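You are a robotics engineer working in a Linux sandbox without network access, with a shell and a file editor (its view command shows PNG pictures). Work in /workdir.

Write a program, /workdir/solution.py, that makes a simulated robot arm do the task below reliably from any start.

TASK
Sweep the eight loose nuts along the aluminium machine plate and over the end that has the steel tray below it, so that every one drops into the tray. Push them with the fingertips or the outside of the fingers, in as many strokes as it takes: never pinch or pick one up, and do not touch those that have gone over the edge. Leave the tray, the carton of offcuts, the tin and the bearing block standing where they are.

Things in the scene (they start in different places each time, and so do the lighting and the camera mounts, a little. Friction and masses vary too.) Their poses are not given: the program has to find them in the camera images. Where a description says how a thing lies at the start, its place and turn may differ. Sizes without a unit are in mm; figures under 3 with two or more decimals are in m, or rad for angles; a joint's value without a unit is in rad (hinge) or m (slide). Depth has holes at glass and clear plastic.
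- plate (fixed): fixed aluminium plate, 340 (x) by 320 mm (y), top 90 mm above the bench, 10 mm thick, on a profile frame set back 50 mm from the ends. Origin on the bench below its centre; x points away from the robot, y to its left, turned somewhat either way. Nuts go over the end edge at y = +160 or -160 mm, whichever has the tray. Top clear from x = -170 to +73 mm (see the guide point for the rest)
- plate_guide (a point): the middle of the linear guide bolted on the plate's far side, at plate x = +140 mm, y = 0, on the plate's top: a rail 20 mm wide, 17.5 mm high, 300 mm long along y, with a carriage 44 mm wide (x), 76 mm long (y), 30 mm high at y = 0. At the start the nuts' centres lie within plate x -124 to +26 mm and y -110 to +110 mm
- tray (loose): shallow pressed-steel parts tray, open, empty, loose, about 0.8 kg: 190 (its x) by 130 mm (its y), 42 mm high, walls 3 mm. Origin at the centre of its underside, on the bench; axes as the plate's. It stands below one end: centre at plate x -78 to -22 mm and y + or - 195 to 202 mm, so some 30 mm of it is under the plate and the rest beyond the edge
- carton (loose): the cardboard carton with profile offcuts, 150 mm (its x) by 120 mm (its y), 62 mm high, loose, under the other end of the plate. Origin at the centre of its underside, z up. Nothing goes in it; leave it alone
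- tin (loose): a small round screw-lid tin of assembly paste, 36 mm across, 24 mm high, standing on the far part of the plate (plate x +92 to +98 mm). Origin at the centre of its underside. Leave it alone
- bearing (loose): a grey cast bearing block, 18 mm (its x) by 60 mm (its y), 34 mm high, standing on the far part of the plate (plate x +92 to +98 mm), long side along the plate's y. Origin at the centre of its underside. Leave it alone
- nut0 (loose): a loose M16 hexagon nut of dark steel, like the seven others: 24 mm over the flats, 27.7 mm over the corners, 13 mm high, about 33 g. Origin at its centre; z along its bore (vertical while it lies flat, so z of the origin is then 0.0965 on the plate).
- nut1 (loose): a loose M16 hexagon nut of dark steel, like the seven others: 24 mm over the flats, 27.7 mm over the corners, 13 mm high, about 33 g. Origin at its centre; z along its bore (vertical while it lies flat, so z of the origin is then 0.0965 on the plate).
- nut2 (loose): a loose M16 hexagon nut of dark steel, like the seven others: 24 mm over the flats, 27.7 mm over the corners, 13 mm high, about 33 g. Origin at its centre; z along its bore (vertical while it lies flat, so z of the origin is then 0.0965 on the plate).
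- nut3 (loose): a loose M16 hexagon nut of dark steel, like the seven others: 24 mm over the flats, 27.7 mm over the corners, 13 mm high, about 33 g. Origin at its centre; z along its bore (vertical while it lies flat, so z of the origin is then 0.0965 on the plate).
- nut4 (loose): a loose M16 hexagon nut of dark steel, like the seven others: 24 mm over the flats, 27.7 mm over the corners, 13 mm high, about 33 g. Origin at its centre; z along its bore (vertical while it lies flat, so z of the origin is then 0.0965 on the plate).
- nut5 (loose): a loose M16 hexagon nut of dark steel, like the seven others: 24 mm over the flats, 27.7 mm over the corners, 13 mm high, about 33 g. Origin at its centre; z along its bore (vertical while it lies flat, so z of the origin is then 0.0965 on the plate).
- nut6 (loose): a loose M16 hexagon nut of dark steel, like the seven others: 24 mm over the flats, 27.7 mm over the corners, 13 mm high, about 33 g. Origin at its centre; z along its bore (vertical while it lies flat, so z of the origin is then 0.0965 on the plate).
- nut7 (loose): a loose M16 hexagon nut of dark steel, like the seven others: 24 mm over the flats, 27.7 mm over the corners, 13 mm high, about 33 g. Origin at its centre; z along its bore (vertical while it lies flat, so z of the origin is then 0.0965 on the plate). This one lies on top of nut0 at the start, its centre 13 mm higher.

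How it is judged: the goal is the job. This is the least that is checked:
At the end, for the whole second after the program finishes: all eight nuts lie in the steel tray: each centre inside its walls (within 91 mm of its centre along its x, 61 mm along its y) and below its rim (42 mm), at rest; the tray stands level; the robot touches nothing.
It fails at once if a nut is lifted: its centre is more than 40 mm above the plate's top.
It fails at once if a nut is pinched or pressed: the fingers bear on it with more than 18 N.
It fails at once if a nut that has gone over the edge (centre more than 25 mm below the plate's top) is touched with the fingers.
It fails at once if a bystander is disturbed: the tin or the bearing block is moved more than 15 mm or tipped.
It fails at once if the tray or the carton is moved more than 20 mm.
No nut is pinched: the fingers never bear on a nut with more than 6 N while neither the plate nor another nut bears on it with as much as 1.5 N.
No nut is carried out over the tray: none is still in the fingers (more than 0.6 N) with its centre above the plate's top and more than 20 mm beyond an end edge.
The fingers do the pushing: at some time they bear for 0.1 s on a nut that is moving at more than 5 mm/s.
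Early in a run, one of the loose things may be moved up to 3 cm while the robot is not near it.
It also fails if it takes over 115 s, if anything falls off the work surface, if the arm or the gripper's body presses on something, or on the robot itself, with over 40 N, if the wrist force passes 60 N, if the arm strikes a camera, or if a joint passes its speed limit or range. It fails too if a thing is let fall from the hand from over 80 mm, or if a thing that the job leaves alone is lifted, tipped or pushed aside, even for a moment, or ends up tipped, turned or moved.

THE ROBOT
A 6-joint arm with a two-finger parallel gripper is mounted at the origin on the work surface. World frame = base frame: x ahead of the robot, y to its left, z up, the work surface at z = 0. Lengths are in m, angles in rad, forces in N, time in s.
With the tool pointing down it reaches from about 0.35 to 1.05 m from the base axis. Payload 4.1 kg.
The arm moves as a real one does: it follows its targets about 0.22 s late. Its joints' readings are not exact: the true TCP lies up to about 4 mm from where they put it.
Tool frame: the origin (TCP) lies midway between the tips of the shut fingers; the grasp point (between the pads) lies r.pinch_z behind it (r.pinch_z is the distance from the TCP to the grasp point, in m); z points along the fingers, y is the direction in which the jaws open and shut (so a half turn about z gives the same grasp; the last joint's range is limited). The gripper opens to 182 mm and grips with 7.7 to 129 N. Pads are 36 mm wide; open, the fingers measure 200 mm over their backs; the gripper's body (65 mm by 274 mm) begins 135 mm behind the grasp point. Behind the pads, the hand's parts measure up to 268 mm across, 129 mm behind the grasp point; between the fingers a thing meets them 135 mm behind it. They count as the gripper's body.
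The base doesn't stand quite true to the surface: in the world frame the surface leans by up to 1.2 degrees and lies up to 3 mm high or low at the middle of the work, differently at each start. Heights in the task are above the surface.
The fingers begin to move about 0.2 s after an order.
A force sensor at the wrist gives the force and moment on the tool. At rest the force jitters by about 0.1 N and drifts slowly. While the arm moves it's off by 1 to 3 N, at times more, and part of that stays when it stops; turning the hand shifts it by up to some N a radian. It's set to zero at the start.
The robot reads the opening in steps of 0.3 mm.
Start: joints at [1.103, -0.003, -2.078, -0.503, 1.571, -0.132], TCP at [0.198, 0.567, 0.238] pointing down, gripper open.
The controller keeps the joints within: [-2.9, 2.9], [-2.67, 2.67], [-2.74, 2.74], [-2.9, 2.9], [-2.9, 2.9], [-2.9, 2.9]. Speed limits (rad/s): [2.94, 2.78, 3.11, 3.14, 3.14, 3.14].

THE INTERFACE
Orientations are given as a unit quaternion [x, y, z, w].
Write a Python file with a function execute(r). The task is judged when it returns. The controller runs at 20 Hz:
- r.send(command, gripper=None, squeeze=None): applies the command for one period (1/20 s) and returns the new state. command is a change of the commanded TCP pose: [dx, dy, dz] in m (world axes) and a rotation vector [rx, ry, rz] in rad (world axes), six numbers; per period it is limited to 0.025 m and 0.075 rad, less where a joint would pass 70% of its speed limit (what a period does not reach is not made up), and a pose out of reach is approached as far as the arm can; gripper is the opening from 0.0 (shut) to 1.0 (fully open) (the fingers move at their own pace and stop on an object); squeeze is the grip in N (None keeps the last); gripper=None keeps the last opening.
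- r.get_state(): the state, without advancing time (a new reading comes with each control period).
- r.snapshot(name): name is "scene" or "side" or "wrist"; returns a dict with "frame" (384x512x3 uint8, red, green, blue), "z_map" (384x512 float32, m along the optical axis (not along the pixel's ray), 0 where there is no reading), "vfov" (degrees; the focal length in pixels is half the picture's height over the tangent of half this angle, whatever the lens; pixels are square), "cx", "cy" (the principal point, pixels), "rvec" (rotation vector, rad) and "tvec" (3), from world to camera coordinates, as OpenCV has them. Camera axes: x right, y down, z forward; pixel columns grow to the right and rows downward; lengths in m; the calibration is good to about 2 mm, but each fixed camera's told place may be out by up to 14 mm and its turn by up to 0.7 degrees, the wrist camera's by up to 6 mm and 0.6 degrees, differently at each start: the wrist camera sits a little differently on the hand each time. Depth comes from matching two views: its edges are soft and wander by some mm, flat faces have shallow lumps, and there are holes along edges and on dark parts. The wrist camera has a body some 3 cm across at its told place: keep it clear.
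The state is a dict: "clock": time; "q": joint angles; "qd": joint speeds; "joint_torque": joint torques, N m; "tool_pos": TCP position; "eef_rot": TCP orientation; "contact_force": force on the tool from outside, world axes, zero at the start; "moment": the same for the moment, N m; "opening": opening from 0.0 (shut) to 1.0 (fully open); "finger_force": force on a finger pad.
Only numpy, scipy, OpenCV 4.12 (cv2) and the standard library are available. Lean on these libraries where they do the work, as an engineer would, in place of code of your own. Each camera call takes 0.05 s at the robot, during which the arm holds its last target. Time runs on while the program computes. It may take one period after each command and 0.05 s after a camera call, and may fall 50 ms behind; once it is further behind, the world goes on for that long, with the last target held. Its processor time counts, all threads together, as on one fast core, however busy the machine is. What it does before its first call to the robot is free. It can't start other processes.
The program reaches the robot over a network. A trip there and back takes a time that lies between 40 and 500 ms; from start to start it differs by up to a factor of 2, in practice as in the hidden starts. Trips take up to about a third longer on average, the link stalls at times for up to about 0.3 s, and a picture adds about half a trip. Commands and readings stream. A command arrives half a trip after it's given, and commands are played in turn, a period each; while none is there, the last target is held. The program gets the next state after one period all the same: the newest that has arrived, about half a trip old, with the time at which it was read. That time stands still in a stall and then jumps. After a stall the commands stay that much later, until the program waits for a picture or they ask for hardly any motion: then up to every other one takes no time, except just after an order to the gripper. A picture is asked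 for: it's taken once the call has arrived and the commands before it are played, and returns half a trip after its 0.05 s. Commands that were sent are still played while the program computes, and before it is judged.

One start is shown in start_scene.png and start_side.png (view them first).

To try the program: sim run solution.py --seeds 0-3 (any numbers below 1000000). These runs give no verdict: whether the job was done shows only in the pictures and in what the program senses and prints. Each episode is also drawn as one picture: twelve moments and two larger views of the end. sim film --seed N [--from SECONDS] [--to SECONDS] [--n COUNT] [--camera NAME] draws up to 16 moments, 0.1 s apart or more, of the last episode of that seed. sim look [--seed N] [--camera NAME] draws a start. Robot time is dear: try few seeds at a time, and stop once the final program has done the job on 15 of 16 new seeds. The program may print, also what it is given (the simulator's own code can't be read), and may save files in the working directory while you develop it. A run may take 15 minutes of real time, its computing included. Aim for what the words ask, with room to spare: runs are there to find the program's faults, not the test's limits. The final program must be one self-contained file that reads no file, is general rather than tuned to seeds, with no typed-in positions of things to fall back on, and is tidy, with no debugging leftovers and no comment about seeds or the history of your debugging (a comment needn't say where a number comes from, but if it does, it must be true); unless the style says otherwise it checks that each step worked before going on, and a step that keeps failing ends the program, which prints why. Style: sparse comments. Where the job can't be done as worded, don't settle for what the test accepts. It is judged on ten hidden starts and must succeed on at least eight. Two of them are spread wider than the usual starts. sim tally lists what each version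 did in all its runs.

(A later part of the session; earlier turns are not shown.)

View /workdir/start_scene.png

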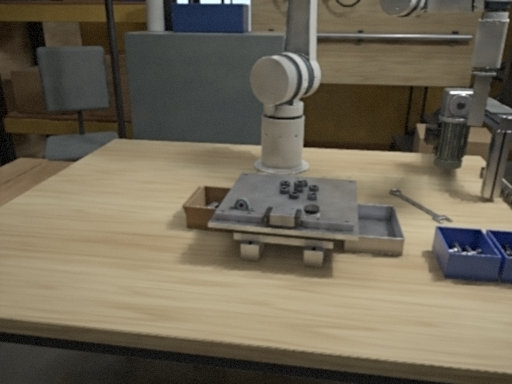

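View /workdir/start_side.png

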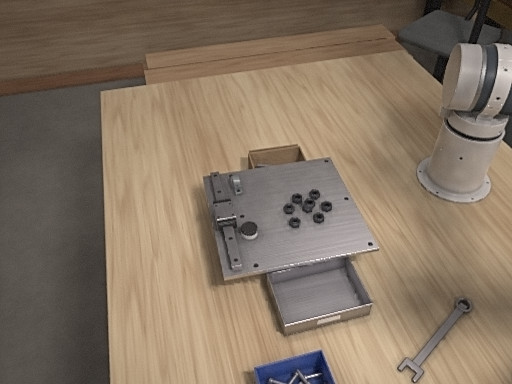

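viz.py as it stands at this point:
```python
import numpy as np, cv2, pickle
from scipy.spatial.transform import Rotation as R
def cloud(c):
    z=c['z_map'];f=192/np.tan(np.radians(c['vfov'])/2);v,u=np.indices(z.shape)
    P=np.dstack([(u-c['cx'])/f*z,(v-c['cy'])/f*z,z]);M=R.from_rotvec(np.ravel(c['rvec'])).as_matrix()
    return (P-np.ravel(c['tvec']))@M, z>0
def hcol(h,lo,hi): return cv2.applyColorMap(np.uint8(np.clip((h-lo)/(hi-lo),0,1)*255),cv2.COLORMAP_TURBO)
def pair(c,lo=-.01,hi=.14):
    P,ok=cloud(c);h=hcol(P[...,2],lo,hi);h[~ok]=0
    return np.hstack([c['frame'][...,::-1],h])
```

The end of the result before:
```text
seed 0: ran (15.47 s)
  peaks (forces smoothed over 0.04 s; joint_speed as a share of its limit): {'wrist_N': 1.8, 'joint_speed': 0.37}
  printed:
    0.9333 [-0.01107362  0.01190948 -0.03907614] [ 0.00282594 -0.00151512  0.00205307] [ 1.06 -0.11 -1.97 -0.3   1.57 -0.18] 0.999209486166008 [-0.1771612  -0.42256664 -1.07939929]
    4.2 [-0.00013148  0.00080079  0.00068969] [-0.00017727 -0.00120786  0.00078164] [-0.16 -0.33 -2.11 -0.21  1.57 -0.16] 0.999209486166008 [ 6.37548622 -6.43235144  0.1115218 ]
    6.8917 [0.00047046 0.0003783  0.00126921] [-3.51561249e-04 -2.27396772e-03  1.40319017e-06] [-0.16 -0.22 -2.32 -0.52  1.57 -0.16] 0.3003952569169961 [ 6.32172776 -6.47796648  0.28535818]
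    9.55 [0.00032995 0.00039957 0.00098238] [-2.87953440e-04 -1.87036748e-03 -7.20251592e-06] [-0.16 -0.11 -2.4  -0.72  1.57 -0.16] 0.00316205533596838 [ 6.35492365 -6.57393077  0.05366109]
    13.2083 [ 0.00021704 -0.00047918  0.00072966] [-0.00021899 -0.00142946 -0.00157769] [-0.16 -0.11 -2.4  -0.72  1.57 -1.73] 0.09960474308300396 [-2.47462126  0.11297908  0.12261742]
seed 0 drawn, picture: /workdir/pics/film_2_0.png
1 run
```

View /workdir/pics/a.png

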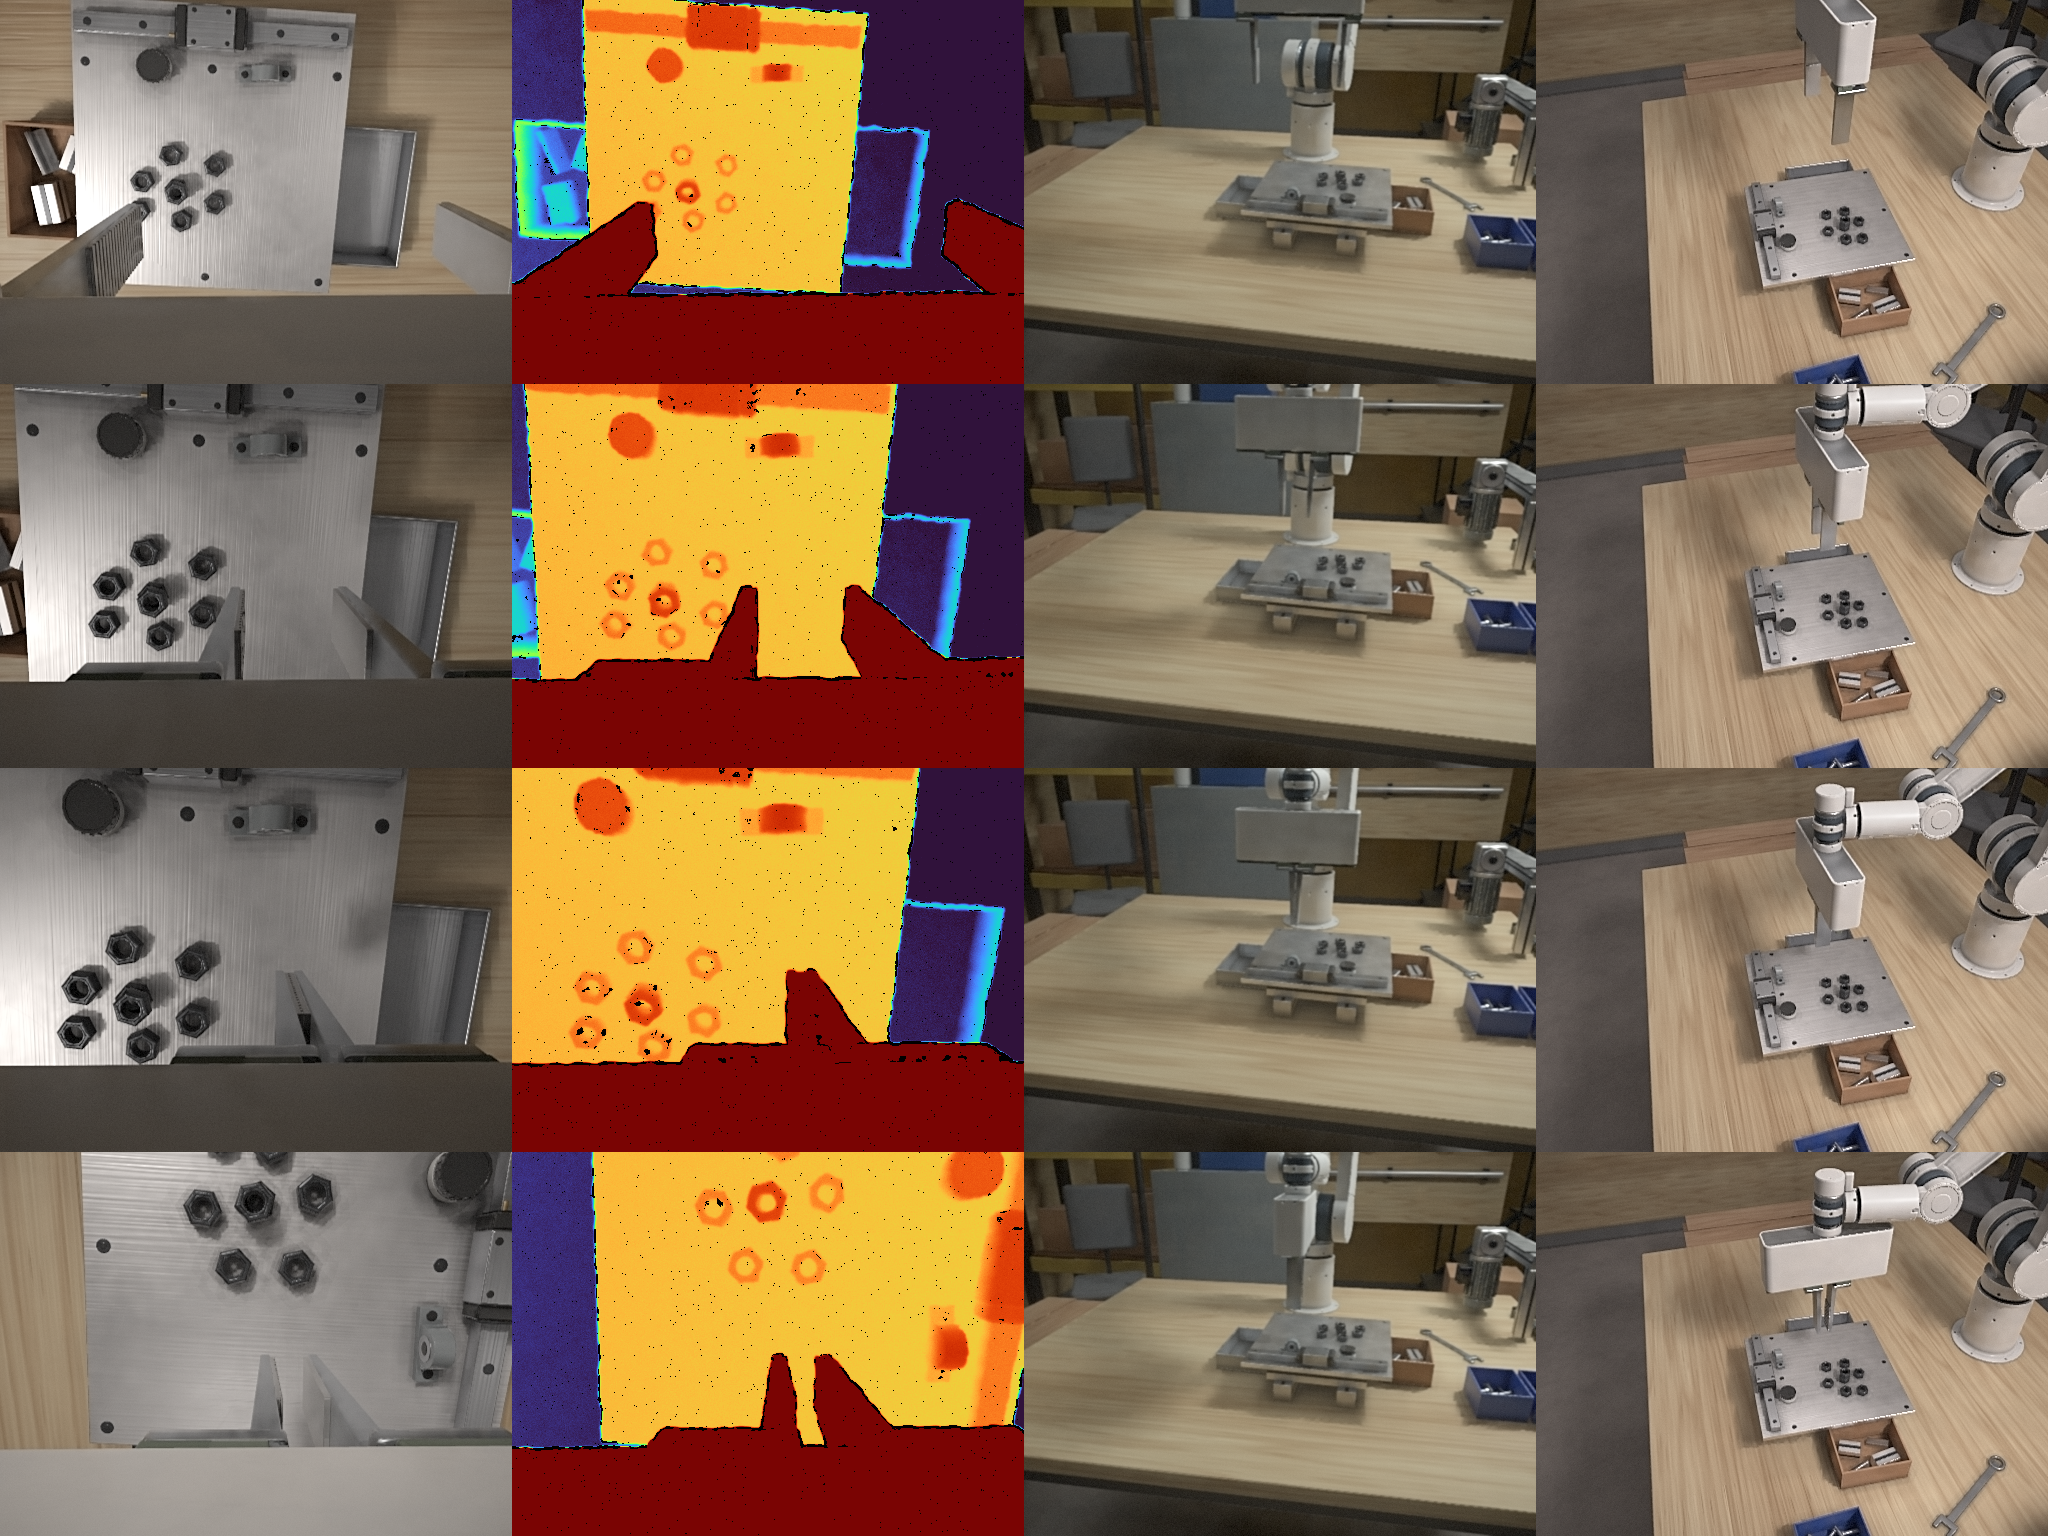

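```bash
cd /workdir; cat > an.py <<'E'
from viz import *
np.set_printoptions(precision=1,suppress=True,linewidth=160)
o=pickle.load(open('d/p1.pkl','rb'))
ims=[]
for k in 'abcd':
    c=o[k]['wrist'];s=o[k]['s'];P,ok=cloud(c);Rt=R.from_quat(s['eef_rot']).as_matrix()
    M=R.from_rotvec(np.ravel(c['rvec'])).as_matrix()
    print(k,'cam in tool',(-M.T@np.ravel(c['tvec'])-s['tool_pos'])@Rt*1e3,R.from_matrix(M@Rt).as_rotvec()*1e3)
    Q=P[ok&(abs(P[...,2]-.09)<.012)]
    for t in (.01,.003,.0015):
        A=np.c_[Q[:,:2]-[.5,0],np.ones(len(Q))];w=np.linalg.lstsq(A,Q[:,2],rcond=None)[0];e=Q[:,2]-A@w;Q=Q[abs(e)<t]
    print(' plane',w*1e3,e.std()*1e3)
    T=((P-s['tool_pos'])@Rt*1e3)[ok]
    T=T[(T[:,2]<20)&(T[:,2]>-110)]
    for z in (4,2,0,-2,-4,-6,-10,-15,-20,-30,-50,-70):
        q=T[abs(T[:,2]-z)<1]
        print('  ',z,*[(len(u),np.percentile(u[:,0],[2,50,98]),np.percentile(u[:,1],[2,98])) for u in (q[q[:,1]<0],q[q[:,1]>0]) if len(u)>3])
    im=np.zeros((400,1100,3),np.uint8)
    for x,y,z in T:
        cv2.circle(im,(int(y*3+400),int(z*3+340)),0,(255,255,255));cv2.circle(im,(int(x*3+950),int(z*3+340)),0,(0,255,255))
    ims.append(np.hstack([im,cv2.resize(c['frame'][185:305,220:400],(600,400),interpolation=cv2.INTER_CUBIC)]))
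cv2.imwrite('pics/a.png',np.vstack(ims))
E
python3 an.py
```

View /workdir/pics/a.png

```text
a cam in tool [  70.8  -17.4 -243.2] [  158.8   158.9 -1565.4]
 plane [-9.3 15.6 90.5] 0.9553244234901554
   4 (8, array([-22.5,   7.1,  10.5]), array([-107.6,  -93. ])) (9, array([-26.1,   3.8,  11.1]), array([ 95.3, 102. ]))
   2 (8, array([-35.1,  -8.8,  10.5]), array([-101.7,  -91.6])) (20, array([-46. , -12.3,  11.3]), array([ 94.2, 123. ]))
   0 (7, array([-23.6,  -6.5,   4.9]), array([-115.5,  -91.1])) (12, array([-42.4,  -6.3,  10.6]), array([74.2, 95. ]))
   -2 (21, array([-36.2,   0.4,  11.3]), array([-109.9,  -81.9])) (28, array([-22.9,   1. ,  12.3]), array([ 92.6, 114.2]))
   -4 (15, array([-19.3,  -1.2,  11.6]), array([-112.2,  -90.2])) (37, array([-25.1,   6.1,  12.6]), array([ 92. , 112.5]))
   -6 (16, array([-43.8,  -7. ,  11.8]), array([-101. ,  -54.5])) (75, array([-28.1,  -1.5,  12.9]), array([ 91.6, 109.7]))
   -10 (44, array([-19.5,  -0.5,  12.2]), array([-95., -89.])) (113, array([-26.2,  -1.2,  12.7]), array([ 91.5, 109. ]))
   -15 (67, array([-19. ,   0. ,  13.3]), array([-114.1,  -88.9])) (111, array([-25.4,  -0.6,  12.9]), array([ 91.6, 109.1]))
   -20 (75, array([-34.8,  -0.6,  13.3]), array([-108. ,  -88.9])) (112, array([-22.4,  -1.9,  13.5]), array([ 91.7, 103.7]))
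   -30 (83, array([-19. ,   0.9,  13.1]), array([-96.1, -88.9])) (122, array([-20.8,  -2.6,  13.8]), array([92., 98.]))
   -50 (109, array([-20.1,   0.4,  13.2]), array([-96.5, -88.5])) (178, array([-20.2,  -0.5,  13.6]), array([ 92. , 102.3]))
   -70 (140, array([-13.7,   2.5,  13.4]), array([-102.8,  -88.2])) (189, array([-13.5,  -0. ,  13. ]), array([88.4, 96.2]))
b cam in tool [  70.9  -17.4 -243.2] [  158.8   158.9 -1565.4]
 plane [-9.9 15.6 90.9] 0.8393470425730253
   4 (6, array([-38. , -27.2,   3.2]), array([-64.8, -26.3]))
   2 (5, array([-36.7, -25. ,   9.8]), array([-61.3, -26.2])) (13, array([-33.6,  -4.9,  11.6]), array([29.8, 65.9]))
   0 (6, array([-45.5,   9.1,  11.6]), array([-35.8, -21.6])) (12, array([-39.4, -14.4,  12.1]), array([29.3, 38.8]))
   -2 (8, array([-36.4,   9. ,  12.1]), array([-85.5, -26.8])) (7, array([-21.4,  -3.1,   9.5]), array([29.5, 30.3]))
   -4 (4, array([-19.5,  11.9,  12.4]), array([-31.8, -26.2])) (27, array([-41.2,   1.7,  12.2]), array([28.9, 39.4]))
   -6 (4, array([-28.6,  -4.2,  12. ]), array([-33.2, -26. ])) (26, array([-44.2,  -7.9,  12.8]), array([28.6, 88.8]))
   -10 (9, array([-13. ,  12.1,  12.9]), array([-36.4, -25.9])) (46, array([-32.2,   1.7,  13.2]), array([28.5, 49.7]))
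   -15 (17, array([-19.2,  12. ,  13.4]), array([-46. , -25.7])) (45, array([-19.2,   1.3,  13.1]), array([28.2, 79. ]))
   -20 (17, array([-27.8,  12.1,  13.4]), array([-73.3, -25.5])) (58, array([-18.6,  -1.3,  12.9]), array([28.2, 45.8]))
   -30 (16, array([-21.5,  12.7,  13.9]), array([-44. , -25.7])) (64, array([-21.1,  -0.1,  13.7]), array([28.4, 50.2]))
   -50 (25, array([-11.3,  12.6,  13.5]), array([-39.6, -25.4])) (82, array([-19.1,   2.6,  13.9]), array([28.6, 39.4]))
   -70 (35, array([-7.4, 12.2, 13.6]), array([-39.9, -25. ])) (101, array([-13.8,   4.9,  13.6]), array([28.6, 44.4]))
c cam in tool [  70.9  -17.4 -243.2] [  158.8   158.9 -1565.4]
 plane [-10.   15.7  91.2] 0.7886372900473211
   4 (6, array([ 9.2, 10.2, 11. ]), array([-6.3, -0.2]))
   2
   0 (4, array([10. , 11.6, 12. ]), array([ 5.9, 11.4]))
   -2 (8, array([-28.5,  12.2,  12.7]), array([ 5.2, 81.8]))
   -4 (5, array([-29.9,  11. ,  11.1]), array([ 0.7, 42.3]))
   -6 (7, array([11.5, 12.6, 12.9]), array([-6.2, -1. ])) (9, array([11.4, 12.2, 13. ]), array([1.3, 8.8]))
   -10 (8, array([10.7, 12.4, 13.1]), array([-6.9, -0.5])) (19, array([11.5, 12.6, 13.3]), array([0.3, 8.7]))
   -15 (8, array([11.8, 13.1, 13.3]), array([-6.6, -0.3])) (14, array([-19.2,  12.2,  13.2]), array([ 0.8, 66.7]))
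   -20 (14, array([-28.2,  12.7,  13.4]), array([-122. ,   -0.2])) (16, array([-15.2,  12.3,  13.1]), array([ 0.7, 68.7]))
   -30 (14, array([-19.4,  13.3,  13.6]), array([-51. ,  -0.9])) (15, array([11.7, 12.5, 13.1]), array([ 1. , 11.4]))
   -50 (17, array([ 8.1, 13.4, 13.7]), array([-8.4, -0.5])) (31, array([ 0.8, 13. , 13.7]), array([ 0.5, 39.6]))
   -70 (23, array([ 7.9, 12.9, 13.3]), array([-9.4, -0.3])) (49, array([11.8, 13. , 13.9]), array([ 0.7, 12.8]))
d cam in tool [  70.9  -17.4 -243.3] [  158.8   158.9 -1565.4]
 plane [-14.4   4.6  91.3] 0.8074539296139635
   4 (8, array([-21.7,   4.9,  10.3]), array([11.9, 26.4]))
   2 (6, array([-48.8,   7.9,  11.5]), array([-96.1,  -1.1])) (8, array([-16.8,   1.4,  11.1]), array([11.4, 20.3]))
   0 (12, array([-28.7,  -8.4,  11.2]), array([11.2, 19.9]))
   -2 (5, array([-8.7,  6.3, 12.2]), array([-16.3,  -2.8])) (13, array([-29.4,   7.2,  11.5]), array([11.1, 24.1]))
   -4 (8, array([-33.9,  12.1,  13. ]), array([-72. ,  -7.9])) (11, array([-34.1,   9.7,  12.2]), array([11. , 18.3]))
   -6 (17, array([-23.7,  -8.7,  12.4]), array([10.7, 21.6]))
   -10 (11, array([-4. , 13. , 13.4]), array([-16.8,  -4.2])) (25, array([-21. ,   1.6,  12.7]), array([10.5, 18.9]))
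   -15 (14, array([-42.1,  12.8,  13.4]), array([-145.5,   -3.5])) (44, array([-18.6,   9.1,  13.3]), array([10.5, 22.6]))
   -20 (16, array([-33. ,  12.5,  13.5]), array([-76.1,  -2.7])) (43, array([-18.3,   6.3,  13.5]), array([10.5, 18.8]))
   -30 (20, array([-22.1,  12.8,  13.4]), array([-60.4,  -5.3])) (43, array([-21.1,   0.7,  13.8]), array([10.7, 19.8]))
   -50 (26, array([-17. ,  13.2,  13.9]), array([-81.8,  -5.6])) (59, array([-18.9,   6.8,  13.9]), array([10.6, 20. ]))
   -70 (45, array([-0.9, 12.5, 14. ]), array([-19.5,  -6.3])) (86, array([-12.6,  10.6,  13.6]), array([10.8, 26. ]))
```

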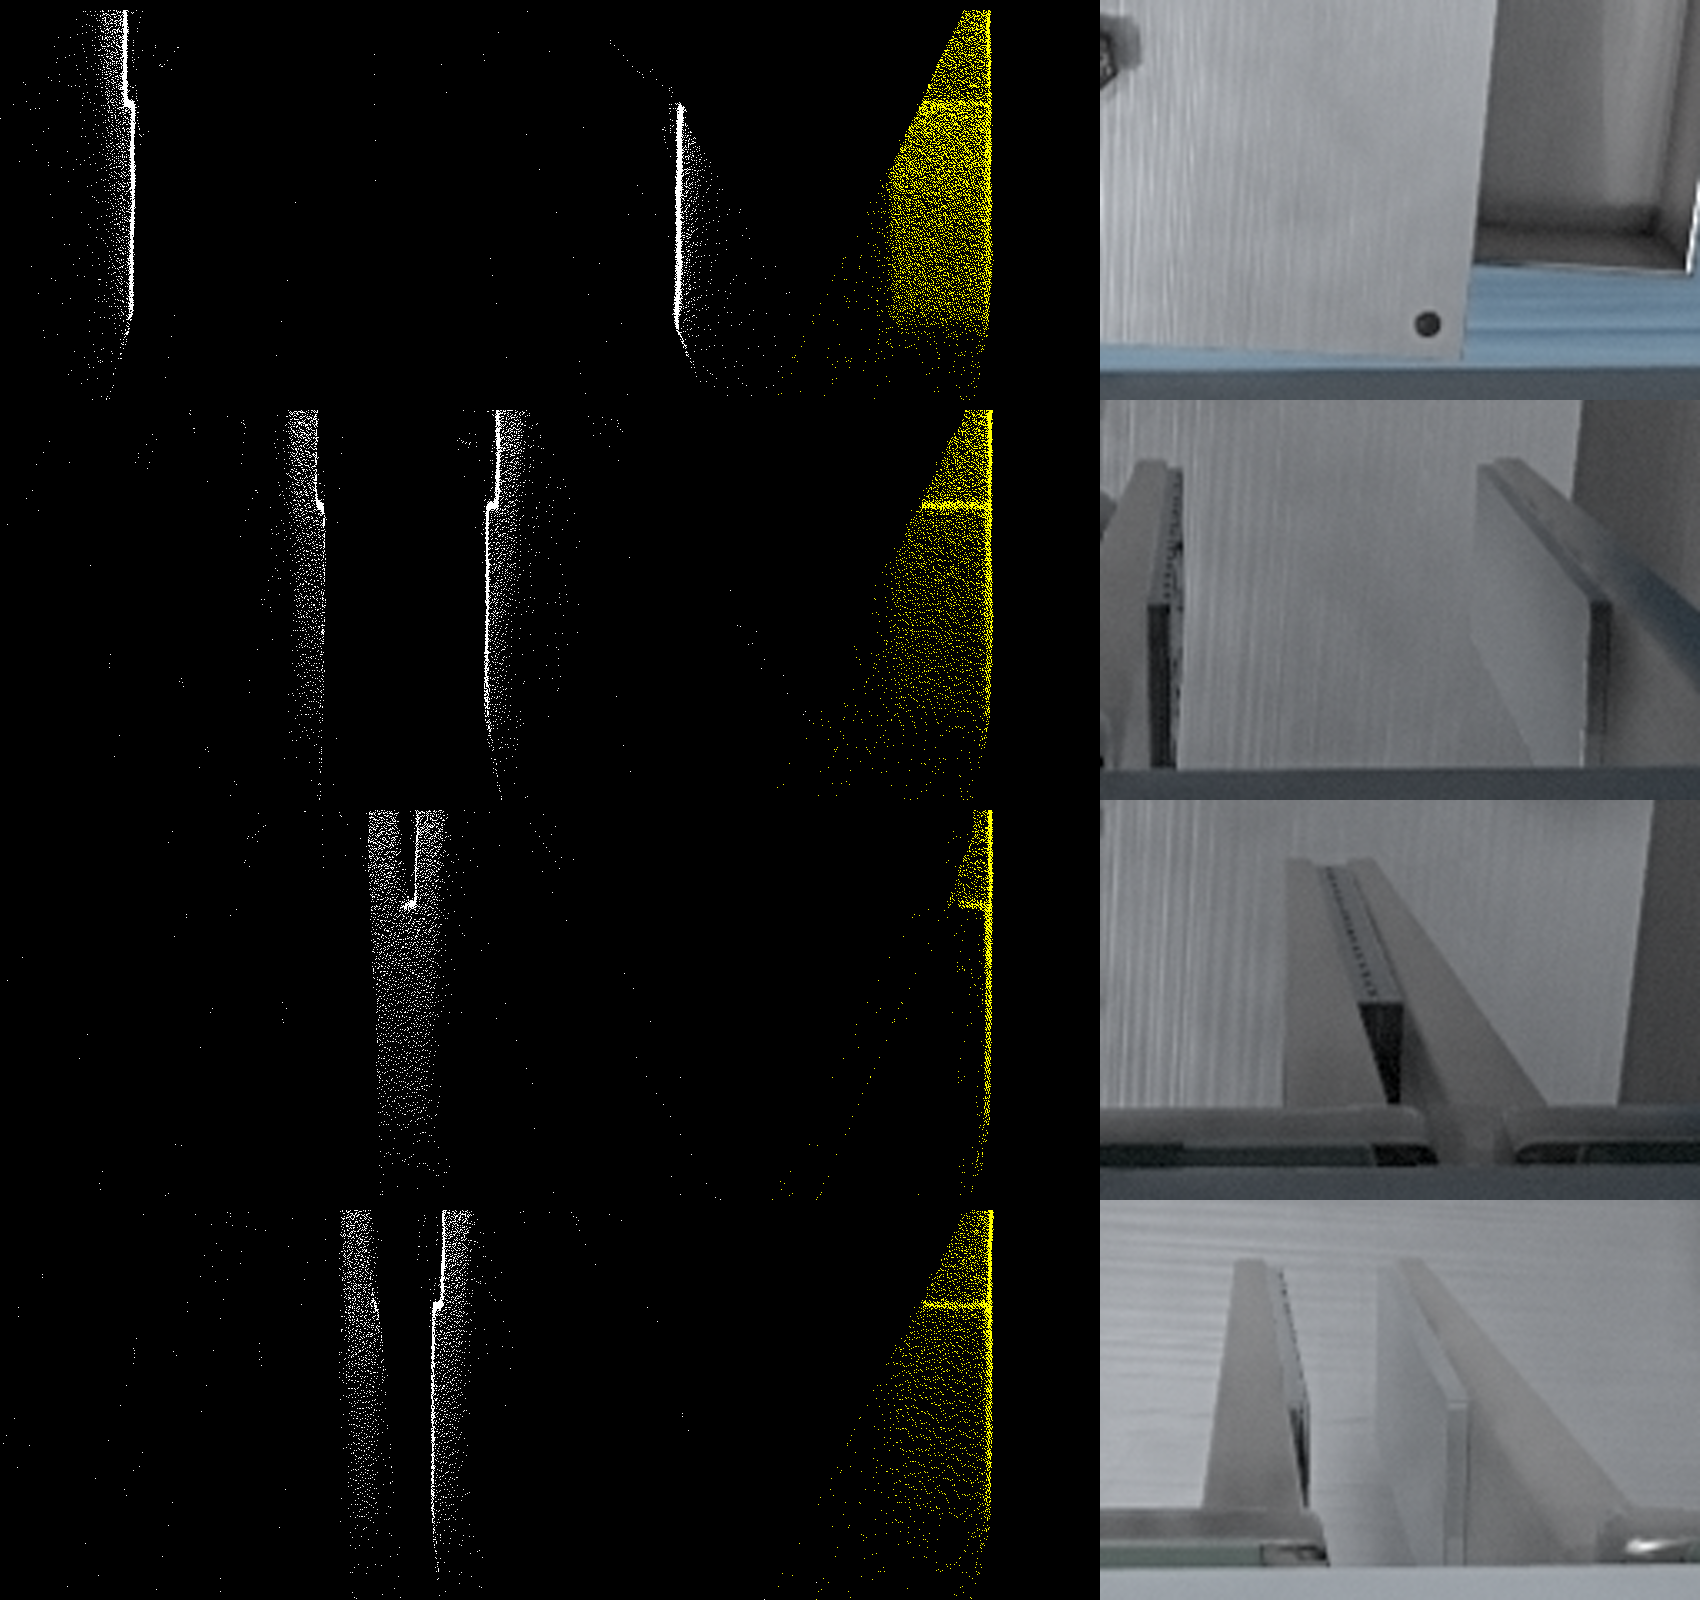

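```bash
cd /workdir; cat > solution.py <<'E'
"""Sweep the nuts off the plate into the tray with the flat back of the shut fingers."""
import cv2
import numpy as np
from scipy import ndimage
from scipy.spatial.transform import Rotation

DT = 0.05
LAST_STROKE_TIME = 101.0

PLATE_SIZE = np.array([0.340, 0.320])
PLATE_HEIGHT = 0.090
EDGE = PLATE_SIZE[1] / 2
TRAY_HALF = np.array([0.0935, 0.0635])
NUT_RADIUS = 0.013
BLADE_HALF_WIDTH = 0.018
BLADE_HALF_THICKNESS = 0.007

SURVEY_POINT = np.array([0.0, 0.0, 0.32])
LOOK_POINT = np.array([-0.105, 0.0, 0.28])
HOVER_HEIGHT = 0.050
SWEEP_HEIGHT = 0.0045
LANDING_GAP = 0.006
PUSH_SPEED = 0.085
JAM_FORCE = 9.0

CELL = 0.001
GRID_ORIGIN = np.array([-0.24, -0.32])
GRID_SHAPE = (440, 640)
GRID_X, GRID_Y = np.indices(GRID_SHAPE) * CELL + GRID_ORIGIN[:, None, None]


class Failure(Exception):
    pass


# Geometry

class Plate:
    """Frame at the centre of the plate's top."""

    def __init__(self, origin, normal, yaw):
        y = np.cross(normal, [np.cos(yaw), np.sin(yaw), 0])
        y /= np.linalg.norm(y)
        self.origin = origin
        self.axes = np.column_stack([np.cross(y, normal), y, normal])

    def to_world(self, points):
        return np.asarray(points) @ self.axes.T + self.origin

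    def to_local(self, points):
        return (points - self.origin) @ self.axes

    def hand(self, yaw=0.0):
        return Rotation.from_matrix(self.axes) * Rotation.from_euler("xz", [np.pi, yaw])


def cells(xy):
    index = np.rint((np.asarray(xy) - GRID_ORIGIN) / CELL).astype(int)
    index = np.clip(index, 0, np.array(GRID_SHAPE) - 1)
    return index[..., 0], index[..., 1]


def blade_outline():
    along, across = np.meshgrid(np.linspace(-1, 1, 5), np.linspace(-1, 1, 11))
    return np.column_stack([along.ravel() * BLADE_HALF_THICKNESS, across.ravel() * BLADE_HALF_WIDTH])


def blade_gap(free_space, centres, direction):
    """Distance from the blade, facing along direction at each centre, to the nearest thing."""
    outline = blade_outline() @ np.array([direction, [-direction[1], direction[0]]])
    return free_space[cells(centres[:, None] + outline)].min(axis=1)


# Perception

def point_cloud(shot):
    """World point of each pixel, NaN where there is no depth."""
    depth = np.where(shot["z_map"] > 0, shot["z_map"], np.nan)
    focal = depth.shape[0] / 2 / np.tan(np.radians(shot["vfov"]) / 2)
    v, u = np.indices(depth.shape)
    points = np.dstack([(u - shot["cx"]) / focal * depth, (v - shot["cy"]) / focal * depth, depth])
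    return (points - np.ravel(shot["tvec"])) @ Rotation.from_rotvec(np.ravel(shot["rvec"])).as_matrix()


def fit_plane(points, tolerances):
    """Centroid and upward normal of the dominant, nearly level plane."""
    points = points[::max(1, len(points) // 6000)]
    error = points[:, 2] - np.median(points[:, 2])
    for tolerance in tolerances:
        inliers = points[np.abs(error) < tolerance]
        centre = inliers.mean(axis=0)
        normal = np.linalg.svd(inliers - centre, full_matrices=False)[2][2]
        error = (points - centre) @ normal
    return centre, normal * np.sign(normal[2])


def find_plate(cloud, size_tolerance):
    reach = np.hypot(cloud[..., 0], cloud[..., 1])
    area = (reach > 0.18) & (reach < 1.15) & (cloud[..., 0] > 0)
    low = area & (np.abs(cloud[..., 2]) < 0.04)
    if low.sum() < 2000:
        return None
    centre, normal = fit_plane(cloud[low], (0.02, 0.01, 0.005))
    level = area & (np.abs((cloud - centre) @ normal - PLATE_HEIGHT) < 0.012)
    if level.sum() < 1500:
        return None
    centre, normal = fit_plane(cloud[level], (0.01, 0.004, 0.003))
    height = (cloud - centre) @ normal
    top = area & (height > -0.007) & (height < 0.04)
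    labels, _ = ndimage.label(ndimage.binary_opening(ndimage.binary_closing(top), iterations=2))
    sizes = np.bincount(labels.ravel())[1:]
    for label in np.flatnonzero(sizes > 1500) + 1:
        xy, size, angle = cv2.minAreaRect(np.float32(cloud[top & (labels == label)][:, :2]))
        quarter_turns = round(angle / 90)
        if np.abs(np.roll(size, quarter_turns) - PLATE_SIZE).max() < size_tolerance:
            z = centre[2] - (xy - centre[:2]) @ normal[:2] / normal[2]
            return Plate(np.append(xy, z), normal, np.radians(angle - 90 * quarter_turns))
    return None


def ring_mean(image, inner, outer):
    n = int(outer / CELL) + 1
    radius = np.hypot(*np.mgrid[-n:n + 1, -n:n + 1]) * CELL
    kernel = np.float32((radius >= inner) & (radius <= outer))
    return cv2.filter2D(np.float32(image), -1, kernel / kernel.sum())


def near(xy, radius):
    return (GRID_X - xy[0]) ** 2 + (GRID_Y - xy[1]) ** 2 < radius ** 2


def peaks(score, threshold):
    found = []
    while score.max() > threshold:
        found.append(np.array(np.unravel_index(score.argmax(), GRID_SHAPE)) * CELL + GRID_ORIGIN)
        score = score * ~near(found[-1], 0.021)
    return found


def footprint(points, closing=3):
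    grid = np.zeros(GRID_SHAPE, np.uint8)
    grid[cells(points[:, :2])] = 1
    return cv2.morphologyEx(grid, cv2.MORPH_CLOSE, np.ones((closing, closing), np.uint8)) > 0


class View:
    """A wrist picture as top-down maps in the plate's frame."""

    def __init__(self, cloud, plate):
        local = plate.to_local(cloud)
        hand = ndimage.maximum_filter(local[..., 2] > 0.048, 11)
        points = local[~hand & np.isfinite(local[..., 2])]
        over_plate = (np.abs(points[:, :2]) < PLATE_SIZE / 2).all(axis=1)
        top = over_plate & (np.abs(points[:, 2]) < 0.02)
        if top.sum() < 5000:
            raise Failure("the plate is not where it was found")
        centre, normal = fit_plane(points[top], (0.005, 0.003, 0.002))
        points[:, 2] = (points - centre) @ normal
        self.points = points
        self.raised = ndimage.binary_opening(footprint(points[points[:, 2] > 0.006]), np.ones((2, 2)))
        self.raised &= (np.abs(GRID_X) < PLATE_SIZE[0] / 2 + 0.02) & (np.abs(GRID_Y) < EDGE + 0.02)
        inside = (np.abs(GRID_X) < PLATE_SIZE[0] / 2 - 0.01) & (np.abs(GRID_Y) < EDGE - 0.01)
        unseen = inside & ~footprint(points[points[:, 2] > -0.01], 9)
        self.free_space = CELL * cv2.distanceTransform(np.uint8(~(self.raised | unseen)), cv2.DIST_L2, 5)
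        self.nuts, bystanders = self.find_nuts()
        self.bystander_space = CELL * cv2.distanceTransform(
            np.uint8(~bystanders & (GRID_X < 0.09)), cv2.DIST_L2, 5)

    def find_nuts(self):
        """Flat nuts show as rings; other lumps on the near part are heaped or upright nuts."""
        ring = ring_mean(self.raised, 0.008, 0.012) - ring_mean(self.raised, 0, 0.004)
        ring -= 0.5 * ring_mean(self.raised, 0.015, 0.018)
        nuts = peaks(ring * (GRID_X < 0.075), 0.5)
        rest = self.raised.copy()
        for nut in nuts:
            rest &= ~near(nut, 0.016)
        labels, count = ndimage.label(rest, np.ones((3, 3)))
        far = ndimage.mean(GRID_X, labels, np.arange(count + 1)) > 0.055
        bystanders = rest & far[labels]
        nuts += peaks(ring_mean(rest & ~bystanders, 0, 0.014), 0.22)
        return np.reshape(nuts, (-1, 2)), bystanders

    def find_tray(self, side):
        """Score (0 to 1) and centre of the best fit of the tray's walls beyond one end."""
        height = self.points[:, 2] + PLATE_HEIGHT
        wall = np.float32(footprint(self.points[(height > 0.022) & (height < 0.048)]))
        xs, ys = np.meshgrid(np.arange(-0.12, 0.02, 0.002), np.arange(0.16, 0.24, 0.002))
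        centres = np.column_stack([xs.ravel(), side * ys.ravel()])
        half = TRAY_HALF * [1, side]
        walls = np.linspace([[-1, 0.2], [1, 0.2], [-1, 1]], [[-1, 1], [1, 1], [1, 1]], 20) * half
        index = cells(centres[:, None, None] + walls)
        best = cv2.GaussianBlur(wall, (0, 0), 3)[index].mean(axis=1).prod(axis=1).argmax()
        covered = ndimage.maximum_filter(wall, 9)[cells(centres[best] + walls)].mean()
        offset = (self.points[:, :2] - centres[best]) / half
        within = (np.abs(offset) < 0.9).all(axis=1) & (side * self.points[:, 1] > EDGE + 0.015)
        floor = np.mean(height[within] < 0.02) if within.any() else 0.0
        return covered * floor, centres[best]


class Camera:
    """The wrist camera, with corrections to its told mounting held in the tool frame."""

    def __init__(self, r):
        self.r = r
        self.shift = np.zeros(3)
        self.turn = Rotation.identity()

    def tool_cloud(self):
        cloud = point_cloud(self.r.snapshot("wrist"))
        state = self.r.get_state()
        hand = Rotation.from_quat(state["eef_rot"])
        return (cloud - state["tool_pos"]) @ hand.as_matrix(), state["tool_pos"], hand

    def cloud(self):
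        cloud, position, hand = self.tool_cloud()
        return (cloud + self.shift) @ (hand * self.turn).as_matrix().T + position

    def align_to_fingers(self):
        """Shift the picture so that the shut fingers' near edge shows where it really is."""
        x, y, z = self.tool_cloud()[0].reshape(-1, 3).T
        edge = (z > -0.06) & (z < -0.012) & (np.abs(y) < 0.02) & (np.abs(x - BLADE_HALF_WIDTH) < 0.012)
        if edge.sum() < 100:
            return None
        front = np.median(x[edge])
        middle = np.percentile(y[edge & (np.abs(x - front) < 0.0015)], [5, 95]).mean()
        self.shift = np.array([BLADE_HALF_WIDTH - front, -middle, 0])
        return self.shift


# Planning

def predict(nuts, starts, directions, lengths, side, friction):
    """Where each stroke leaves each nut, with the nuts as discs that stop past the edge."""
    frames = np.stack([directions, directions[:, ::-1] * [-1, 1]], axis=1)
    along, across = np.einsum("sij,snj->isn", frames, nuts - starts[:, None])
    step, cone = 0.004, np.arctan(friction)
    for travel in np.arange(step, lengths.max() + step, step):
        y = starts[:, 1:] + along * frames[:, 0, 1:] + across * frames[:, 1, 1:]
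        on_plate = side * y < EDGE + 0.002
        face = np.minimum(travel, lengths)[:, None] + BLADE_HALF_THICKNESS
        beside = across - np.clip(across, -BLADE_HALF_WIDTH + 0.002, BLADE_HALF_WIDTH - 0.002)
        for _ in range(3):
            ahead = np.dstack([along - face, along[:, :, None] - along[:, None]])
            aside = np.dstack([beside, across[:, :, None] - across[:, None]])
            reach = NUT_RADIUS * np.column_stack([np.ones(len(starts)), 2 * on_plate])[:, None]
            overlap = (reach - np.sqrt(ahead ** 2 + aside ** 2)) * (ahead > 0) * on_plate[:, :, None]
            hit = np.nonzero(overlap > 0)
            bearing = np.arctan2(aside[hit], ahead[hit])
            slide = bearing - np.clip(bearing, -cone, cone)
            np.add.at(along, hit[:2], overlap[hit] * np.cos(slide))
            np.add.at(across, hit[:2], overlap[hit] * np.sin(slide))
    return starts[:, None] + np.dstack([along, across]) @ frames


def work_left(nuts, tray):
    """Rough number of strokes that a nut on the plate still needs."""
    to_edge = np.maximum(EDGE - np.sign(tray[1]) * nuts[..., 1], 0)
    off_line = np.abs(nuts[..., 0] - tray[0])
    awkward = np.clip((off_line - 0.045 - 0.5 * to_edge) / 0.02, 0, 1.5)
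    near_side_edge = np.maximum(-0.135 - nuts[..., 0], 0) / 0.01
    return 1 + to_edge + 2 * off_line + awkward + near_side_edge


def candidate_strokes(view, tray, gap):
    """Straight strokes (start, direction, length) that begin on a clear spot behind a nut."""
    side = np.sign(tray[1])
    for nut in view.nuts:
        goals = [(tray[0] + dx, side * EDGE, True) for dx in np.linspace(-0.045, 0.045, 7)]
        goals += [(tray[0], side * min(side * nut[1] + dy, EDGE - 0.03), False) for dy in (-0.04, 0, 0.04)]
        goals += [(nut[0], side * min(side * nut[1] + dy, EDGE - 0.04), False) for dy in (-0.05, 0.05)]
        for x, y, over_edge in goals:
            distance = np.linalg.norm([x, y] - nut)
            if over_edge:
                direction = np.array([x - nut[0], side * max(EDGE - side * nut[1], 0.015)])
                if abs(direction[0]) > abs(direction[1]):
                    continue
            elif distance > 0.02:
                direction = [x, y] - nut
            else:
                continue
            direction = direction / np.linalg.norm(direction)
            setbacks = NUT_RADIUS + BLADE_HALF_THICKNESS + np.arange(0.005, 0.04, 0.002)
            for offset in (-0.012, -0.006, 0, 0.006, 0.012) if over_edge else (0,):
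                starts = nut + offset * direction[::-1] * [-1, 1] - setbacks[:, None] * direction
                gaps = np.minimum(blade_gap(view.free_space, starts, direction), gap + 0.003)
                if gaps.max() < gap:
                    continue
                start = starts[gaps.argmax()]
                if over_edge:
                    end_y = EDGE + BLADE_HALF_WIDTH * abs(direction[0])
                    length = (end_y - side * start[1]) / abs(direction[1]) - BLADE_HALF_THICKNESS
                else:
                    length = (nut - start) @ direction + distance - NUT_RADIUS - BLADE_HALF_THICKNESS
                path = np.linspace(start, start + length * direction, 20)
                if blade_gap(view.bystander_space, path, direction).min() > gap:
                    yield start, direction, length


def plan_stroke(view, tray, gap):
    """The stroke that saves most work, averaged over frictions and errors of position."""
    strokes = list(candidate_strokes(view, tray, gap))
    if not strokes:
        return None
    starts, directions, lengths = map(np.array, zip(*strokes))
    side = np.sign(tray[1])
    costs = []
    for friction, error in ((0.05, 0.0), (0.2, 0.005), (0.2, -0.005), (0.6, 0.0)):
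        ends = predict(view.nuts + [error, 0], starts, directions, lengths, side, friction)
        landing = np.abs(ends[..., 0] + 0.02 * directions[:, :1] - tray[0])
        dropped = 2 * landing + (np.maximum(landing - 0.045, 0) / 0.012) ** 2
        crowding = np.maximum(2 * NUT_RADIUS - view.bystander_space[cells(ends)], 0) / 0.005
        costs.append(np.where(side * ends[..., 1] > EDGE, dropped, work_left(ends, tray) + crowding).sum(axis=1))
    return strokes[np.mean(costs, axis=0).argmin()]


# Motion

class Arm:
    def __init__(self, r):
        self.r = r
        self.state = r.get_state()
        self.target = np.array(self.state["tool_pos"])
        self.hand = Rotation.from_quat(self.state["eef_rot"])

    def step(self, target, hand=None):
        hand = self.hand if hand is None else hand
        command = np.concatenate([target - self.target, (hand * self.hand.inv()).as_rotvec()])
        self.state = self.r.send(command, gripper=0.0, squeeze=20.0)
        self.target, self.hand = target, hand

    def move(self, goal, hand=None, speed=0.35, ramp=0.3, force_limit=np.inf):
        """Move in a straight line; False if the force changed by more than the limit."""
        start, start_hand, start_force = self.target, self.hand, self.state["contact_force"]
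        turn = np.zeros(3) if hand is None else (hand * start_hand.inv()).as_rotvec()
        cruise = max(np.linalg.norm(goal - start) / speed, np.linalg.norm(turn) / 1.1, DT)
        profile = np.convolve(np.ones(int(np.ceil(cruise / DT))), np.ones(round(ramp / DT)))
        for share in np.cumsum(profile) / profile.sum():
            self.step(start + share * (goal - start), Rotation.from_rotvec(share * turn) * start_hand)
            if np.linalg.norm(self.state["contact_force"] - start_force) > force_limit:
                return False
        return True

    def settle(self, tolerance=0.003, joint_speed=0.02):
        for _ in range(60):
            self.step(self.target)
            error = np.linalg.norm(self.state["tool_pos"] - self.target)
            if error < tolerance and np.abs(self.state["qd"]).max() < joint_speed:
                return
        raise Failure(f"the arm does not settle: it is {error * 1000:.0f} mm from its target")

    def go(self, goal, hand=None):
        self.move(goal, hand)
        self.settle()

    def rest_force(self):
        readings = []
        for _ in range(6):
            self.step(self.target)
            readings.append(self.state["contact_force"])
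        return np.median(readings, axis=0)


# The job

def retry(attempt, complaint):
    for _ in range(3):
        result = attempt()
        if result is not None:
            return result
    raise Failure(complaint)


class Sweeper:
    def __init__(self, r):
        self.r = r
        self.arm = Arm(r)
        self.camera = Camera(r)
        self.plate = None
        self.tray = None

    def cloud_from(self, point):
        self.arm.go(self.plate.to_world(point), self.plate.hand())
        return self.camera.cloud()

    def look(self, point):
        return View(self.cloud_from(point), self.plate)

    def find_plate_from_afar(self):
        for name in ("side", "scene"):
            plate = find_plate(point_cloud(self.r.snapshot(name)), 0.04)
            if plate is not None:
                return plate
        return None

    def survey_plate(self):
        return find_plate(self.cloud_from(SURVEY_POINT), 0.015)

    def survey_tray(self):
        view = self.look(SURVEY_POINT + [-0.04, 0, 0])
        other, best = sorted((view.find_tray(side) for side in (-1, 1)), key=lambda fit: fit[0])
        return best[1] if best[0] > 0.6 and best[0] > other[0] + 0.15 else None

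    def measure_camera_turn(self):
        """A camera that is turned on its mount sees the nuts shift as it comes down."""
        high = self.look(LOOK_POINT).nuts
        if len(high) < 3:
            return None
        low_point = np.append(np.median(high, axis=0) - [0.05, 0], 0.06)
        low = self.look(low_point).nuts
        shifts = (low[:, None] - high).reshape(-1, 2)
        shifts = shifts[np.linalg.norm(shifts, axis=1) < 0.008]
        if len(shifts) < 3:
            return None
        dx, dy = np.median(shifts, axis=0) / (LOOK_POINT[2] - low_point[2])
        return Rotation.from_rotvec([dy, dx, 0])

    def touch_plate(self):
        """Height in the plate's frame at which the fingertips meet its top."""
        view = self.look(LOOK_POINT)
        spots = np.mgrid[-0.12:0.04:0.01, -0.13:0.131:0.01].reshape(2, -1).T
        gaps = np.minimum(blade_gap(view.free_space, spots, (0, 1)), 0.04)
        spot = spots[np.argmax(gaps - 0.1 * np.linalg.norm(spots - [self.tray[0], 0], axis=1))]
        arm, plate = self.arm, self.plate
        arm.move(plate.to_world([*spot, HOVER_HEIGHT]))
        arm.move(plate.to_world([*spot, 0.011]), speed=0.1)
        arm.settle()
        rest = arm.rest_force()[2]
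        height = None
        while height is None and plate.to_local(arm.target)[2] > -0.014:
            arm.step(arm.target - plate.axes[:, 2] * 0.003 * DT)
            if arm.state["contact_force"][2] - rest > 3.0:
                height = plate.to_local(arm.state["tool_pos"])[2]
        arm.move(plate.to_world([*spot, HOVER_HEIGHT]), speed=0.15, ramp=0.1)
        return height

    def prepare(self):
        self.plate = retry(self.find_plate_from_afar, "no fixed camera shows the plate")
        above = self.plate.to_world(SURVEY_POINT)
        self.arm.move(np.append(self.arm.target[:2], above[2]))
        self.arm.go(above, self.plate.hand())
        if self.arm.state["opening"] > 0.02:
            raise Failure("the fingers did not shut")
        retry(self.camera.align_to_fingers, "the wrist camera does not show the fingers")
        self.camera.turn = retry(self.measure_camera_turn, "too few nuts are seen to calibrate the camera")
        self.plate = retry(self.survey_plate, "the wrist camera does not show the plate's outline")
        self.tray = retry(self.survey_tray, "the tray is not seen at either end")
        height = retry(self.touch_plate, "the fingertips do not meet the plate")
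        self.plate.origin = self.plate.to_world([0, 0, height])

    def stroke(self, start, direction, length):
        """Come down behind the nuts, push and rise; False if something resisted."""
        arm, plate = self.arm, self.plate
        yaw = np.arctan2(direction[1], direction[0]) % np.pi - np.pi / 2
        arm.move(plate.to_world([*start, HOVER_HEIGHT]), plate.hand(yaw))
        arm.settle(joint_speed=0.05)
        done = arm.move(plate.to_world([*start, SWEEP_HEIGHT]), speed=0.08, force_limit=JAM_FORCE)
        end = plate.to_world([*(start + length * direction), SWEEP_HEIGHT])
        done = done and arm.move(end, speed=PUSH_SPEED, force_limit=JAM_FORCE)
        arm.move(arm.target + plate.axes[:, 2] * HOVER_HEIGHT, speed=0.25)
        return done

    def sweep(self):
        side = np.sign(self.tray[1])
        empty_looks = failures = 0
        while failures < 4:
            # A repeated look is taken from elsewhere, to see what the fingers hid.
            offset = [0, 0.03 * side, 0] if (empty_looks + failures) % 2 == 0 else [0.03, 0.14 * side, 0.02]
            view = self.look(LOOK_POINT + offset)
            score, tray = view.find_tray(side)
            if score > 0.6:
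                self.tray = tray
            if len(view.nuts) == 0:
                empty_looks += 1
                if empty_looks == 2:
                    return
                continue
            empty_looks = 0
            if self.arm.state["clock"] > LAST_STROKE_TIME:
                raise Failure(f"out of time with {len(view.nuts)} nuts on the plate")
            plan = plan_stroke(view, self.tray, LANDING_GAP)
            if plan is None or not self.stroke(*plan):
                failures += 1
        raise Failure("the remaining nuts cannot be reached or do not move freely")


def execute(r):
    sweeper = Sweeper(r)
    try:
        sweeper.prepare()
        sweeper.sweep()
        print("The plate is clear of nuts.")
    except Failure as failure:
        print(f"Stopped: {failure}.")
E
cat > an.py <<'E'
import pickle,time
from solution import *
np.set_printoptions(precision=1,suppress=True,linewidth=160)
o0=pickle.load(open('d/p0.pkl','rb'));o=pickle.load(open('d/p1.pkl','rb'))
for c in (o0['scene'],o0['side'],o['a']['wrist']):
    p=find_plate(point_cloud(c),.04);print(p and (p.origin*1e3,p.axes[:,0]*1e3,p.axes[:,2]*1e3))
class F:
    def snapshot(s,n):return o[s.k][n]
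    def get_state(s):return o[s.k]['s']
f=F();f.k='c';cam=Camera(f);print(cam.align_to_fingers()*1e3)
for k in 'abcd':
    f.k=k;t=time.process_time();v=View(cam.cloud(),p);print(k,time.process_time()-t,*(v.nuts[np.argsort(v.nuts[:,0])]*1e3))
    print([(round(a,2),b*1e3) for a,b in (v.find_tray(s) for s in (-1,1))])
    if k in'ab':
        t=time.process_time();print([x*1e3 for x in plan_stroke(v,v.find_tray(-1)[1],.006)],time.process_time()-t)
E
OMP_NUM_THREADS=1 python3 an.py
```

```text
(array([511.8,  75.6, 106.3]), array([997.5, -70. ,  -3.6]), array([  2.3, -18.4, 999.8]))
(array([521.6,  74.6,  85.5]), array([998.4, -55. , -10.3]), array([  9.7, -12. , 999.9]))
(array([514.1,  77.2,  91.6]), array([997.9, -64.1, -10.3]), array([  9.3, -15.6, 999.8]))
[ 5.1 -1.8  0. ]
a 0.103011709 [-76.  31.] [-52.  -8.] [-38.  38.] [-30.  79.] [-5. -7.] [ 3. 47.]
[(np.float64(1.0), array([ -46., -198.])), (np.float64(0.36), array([ -6., 170.]))]
[array([-35.9, 127.2]), array([-128.6, -991.7]), np.float64(284.89328806898794)] 0.17981787800000004
b 0.09436363299999995 [-75.  31.] [-67.  85.] [-51.  -7.] [-39.  38.] [-30.  80.] [-5. -6.] [ 4. 46.]
[(np.float64(0.08), array([-120., -160.])), (np.float64(0.17), array([  2., 160.]))]
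[array([-32.2, 113.2]), array([-298.3, -954.5]), np.float64(284.82081921360316)] 0.21107356199999994
c 0.095465833 [-74.  31.] [-66.  84.] [-59.  49.] [-51.  -8.] [-41.  38.] [-40.  59.] [-29.  79.] [-20.  36.] [-5. -7.] [ 5. 46.]
[(np.float64(0.09), array([  18., -160.])), (np.float32(0.0), array([-120.,  160.]))]
d 0.08865473800000001 [-77.  30.] [-52.  -9.] [-38.  36.] [-5. -8.] [ 3. 45.]
[(np.float64(0.0), array([-120., -160.])), (np.float32(0.0), array([-120.,  160.]))]
```

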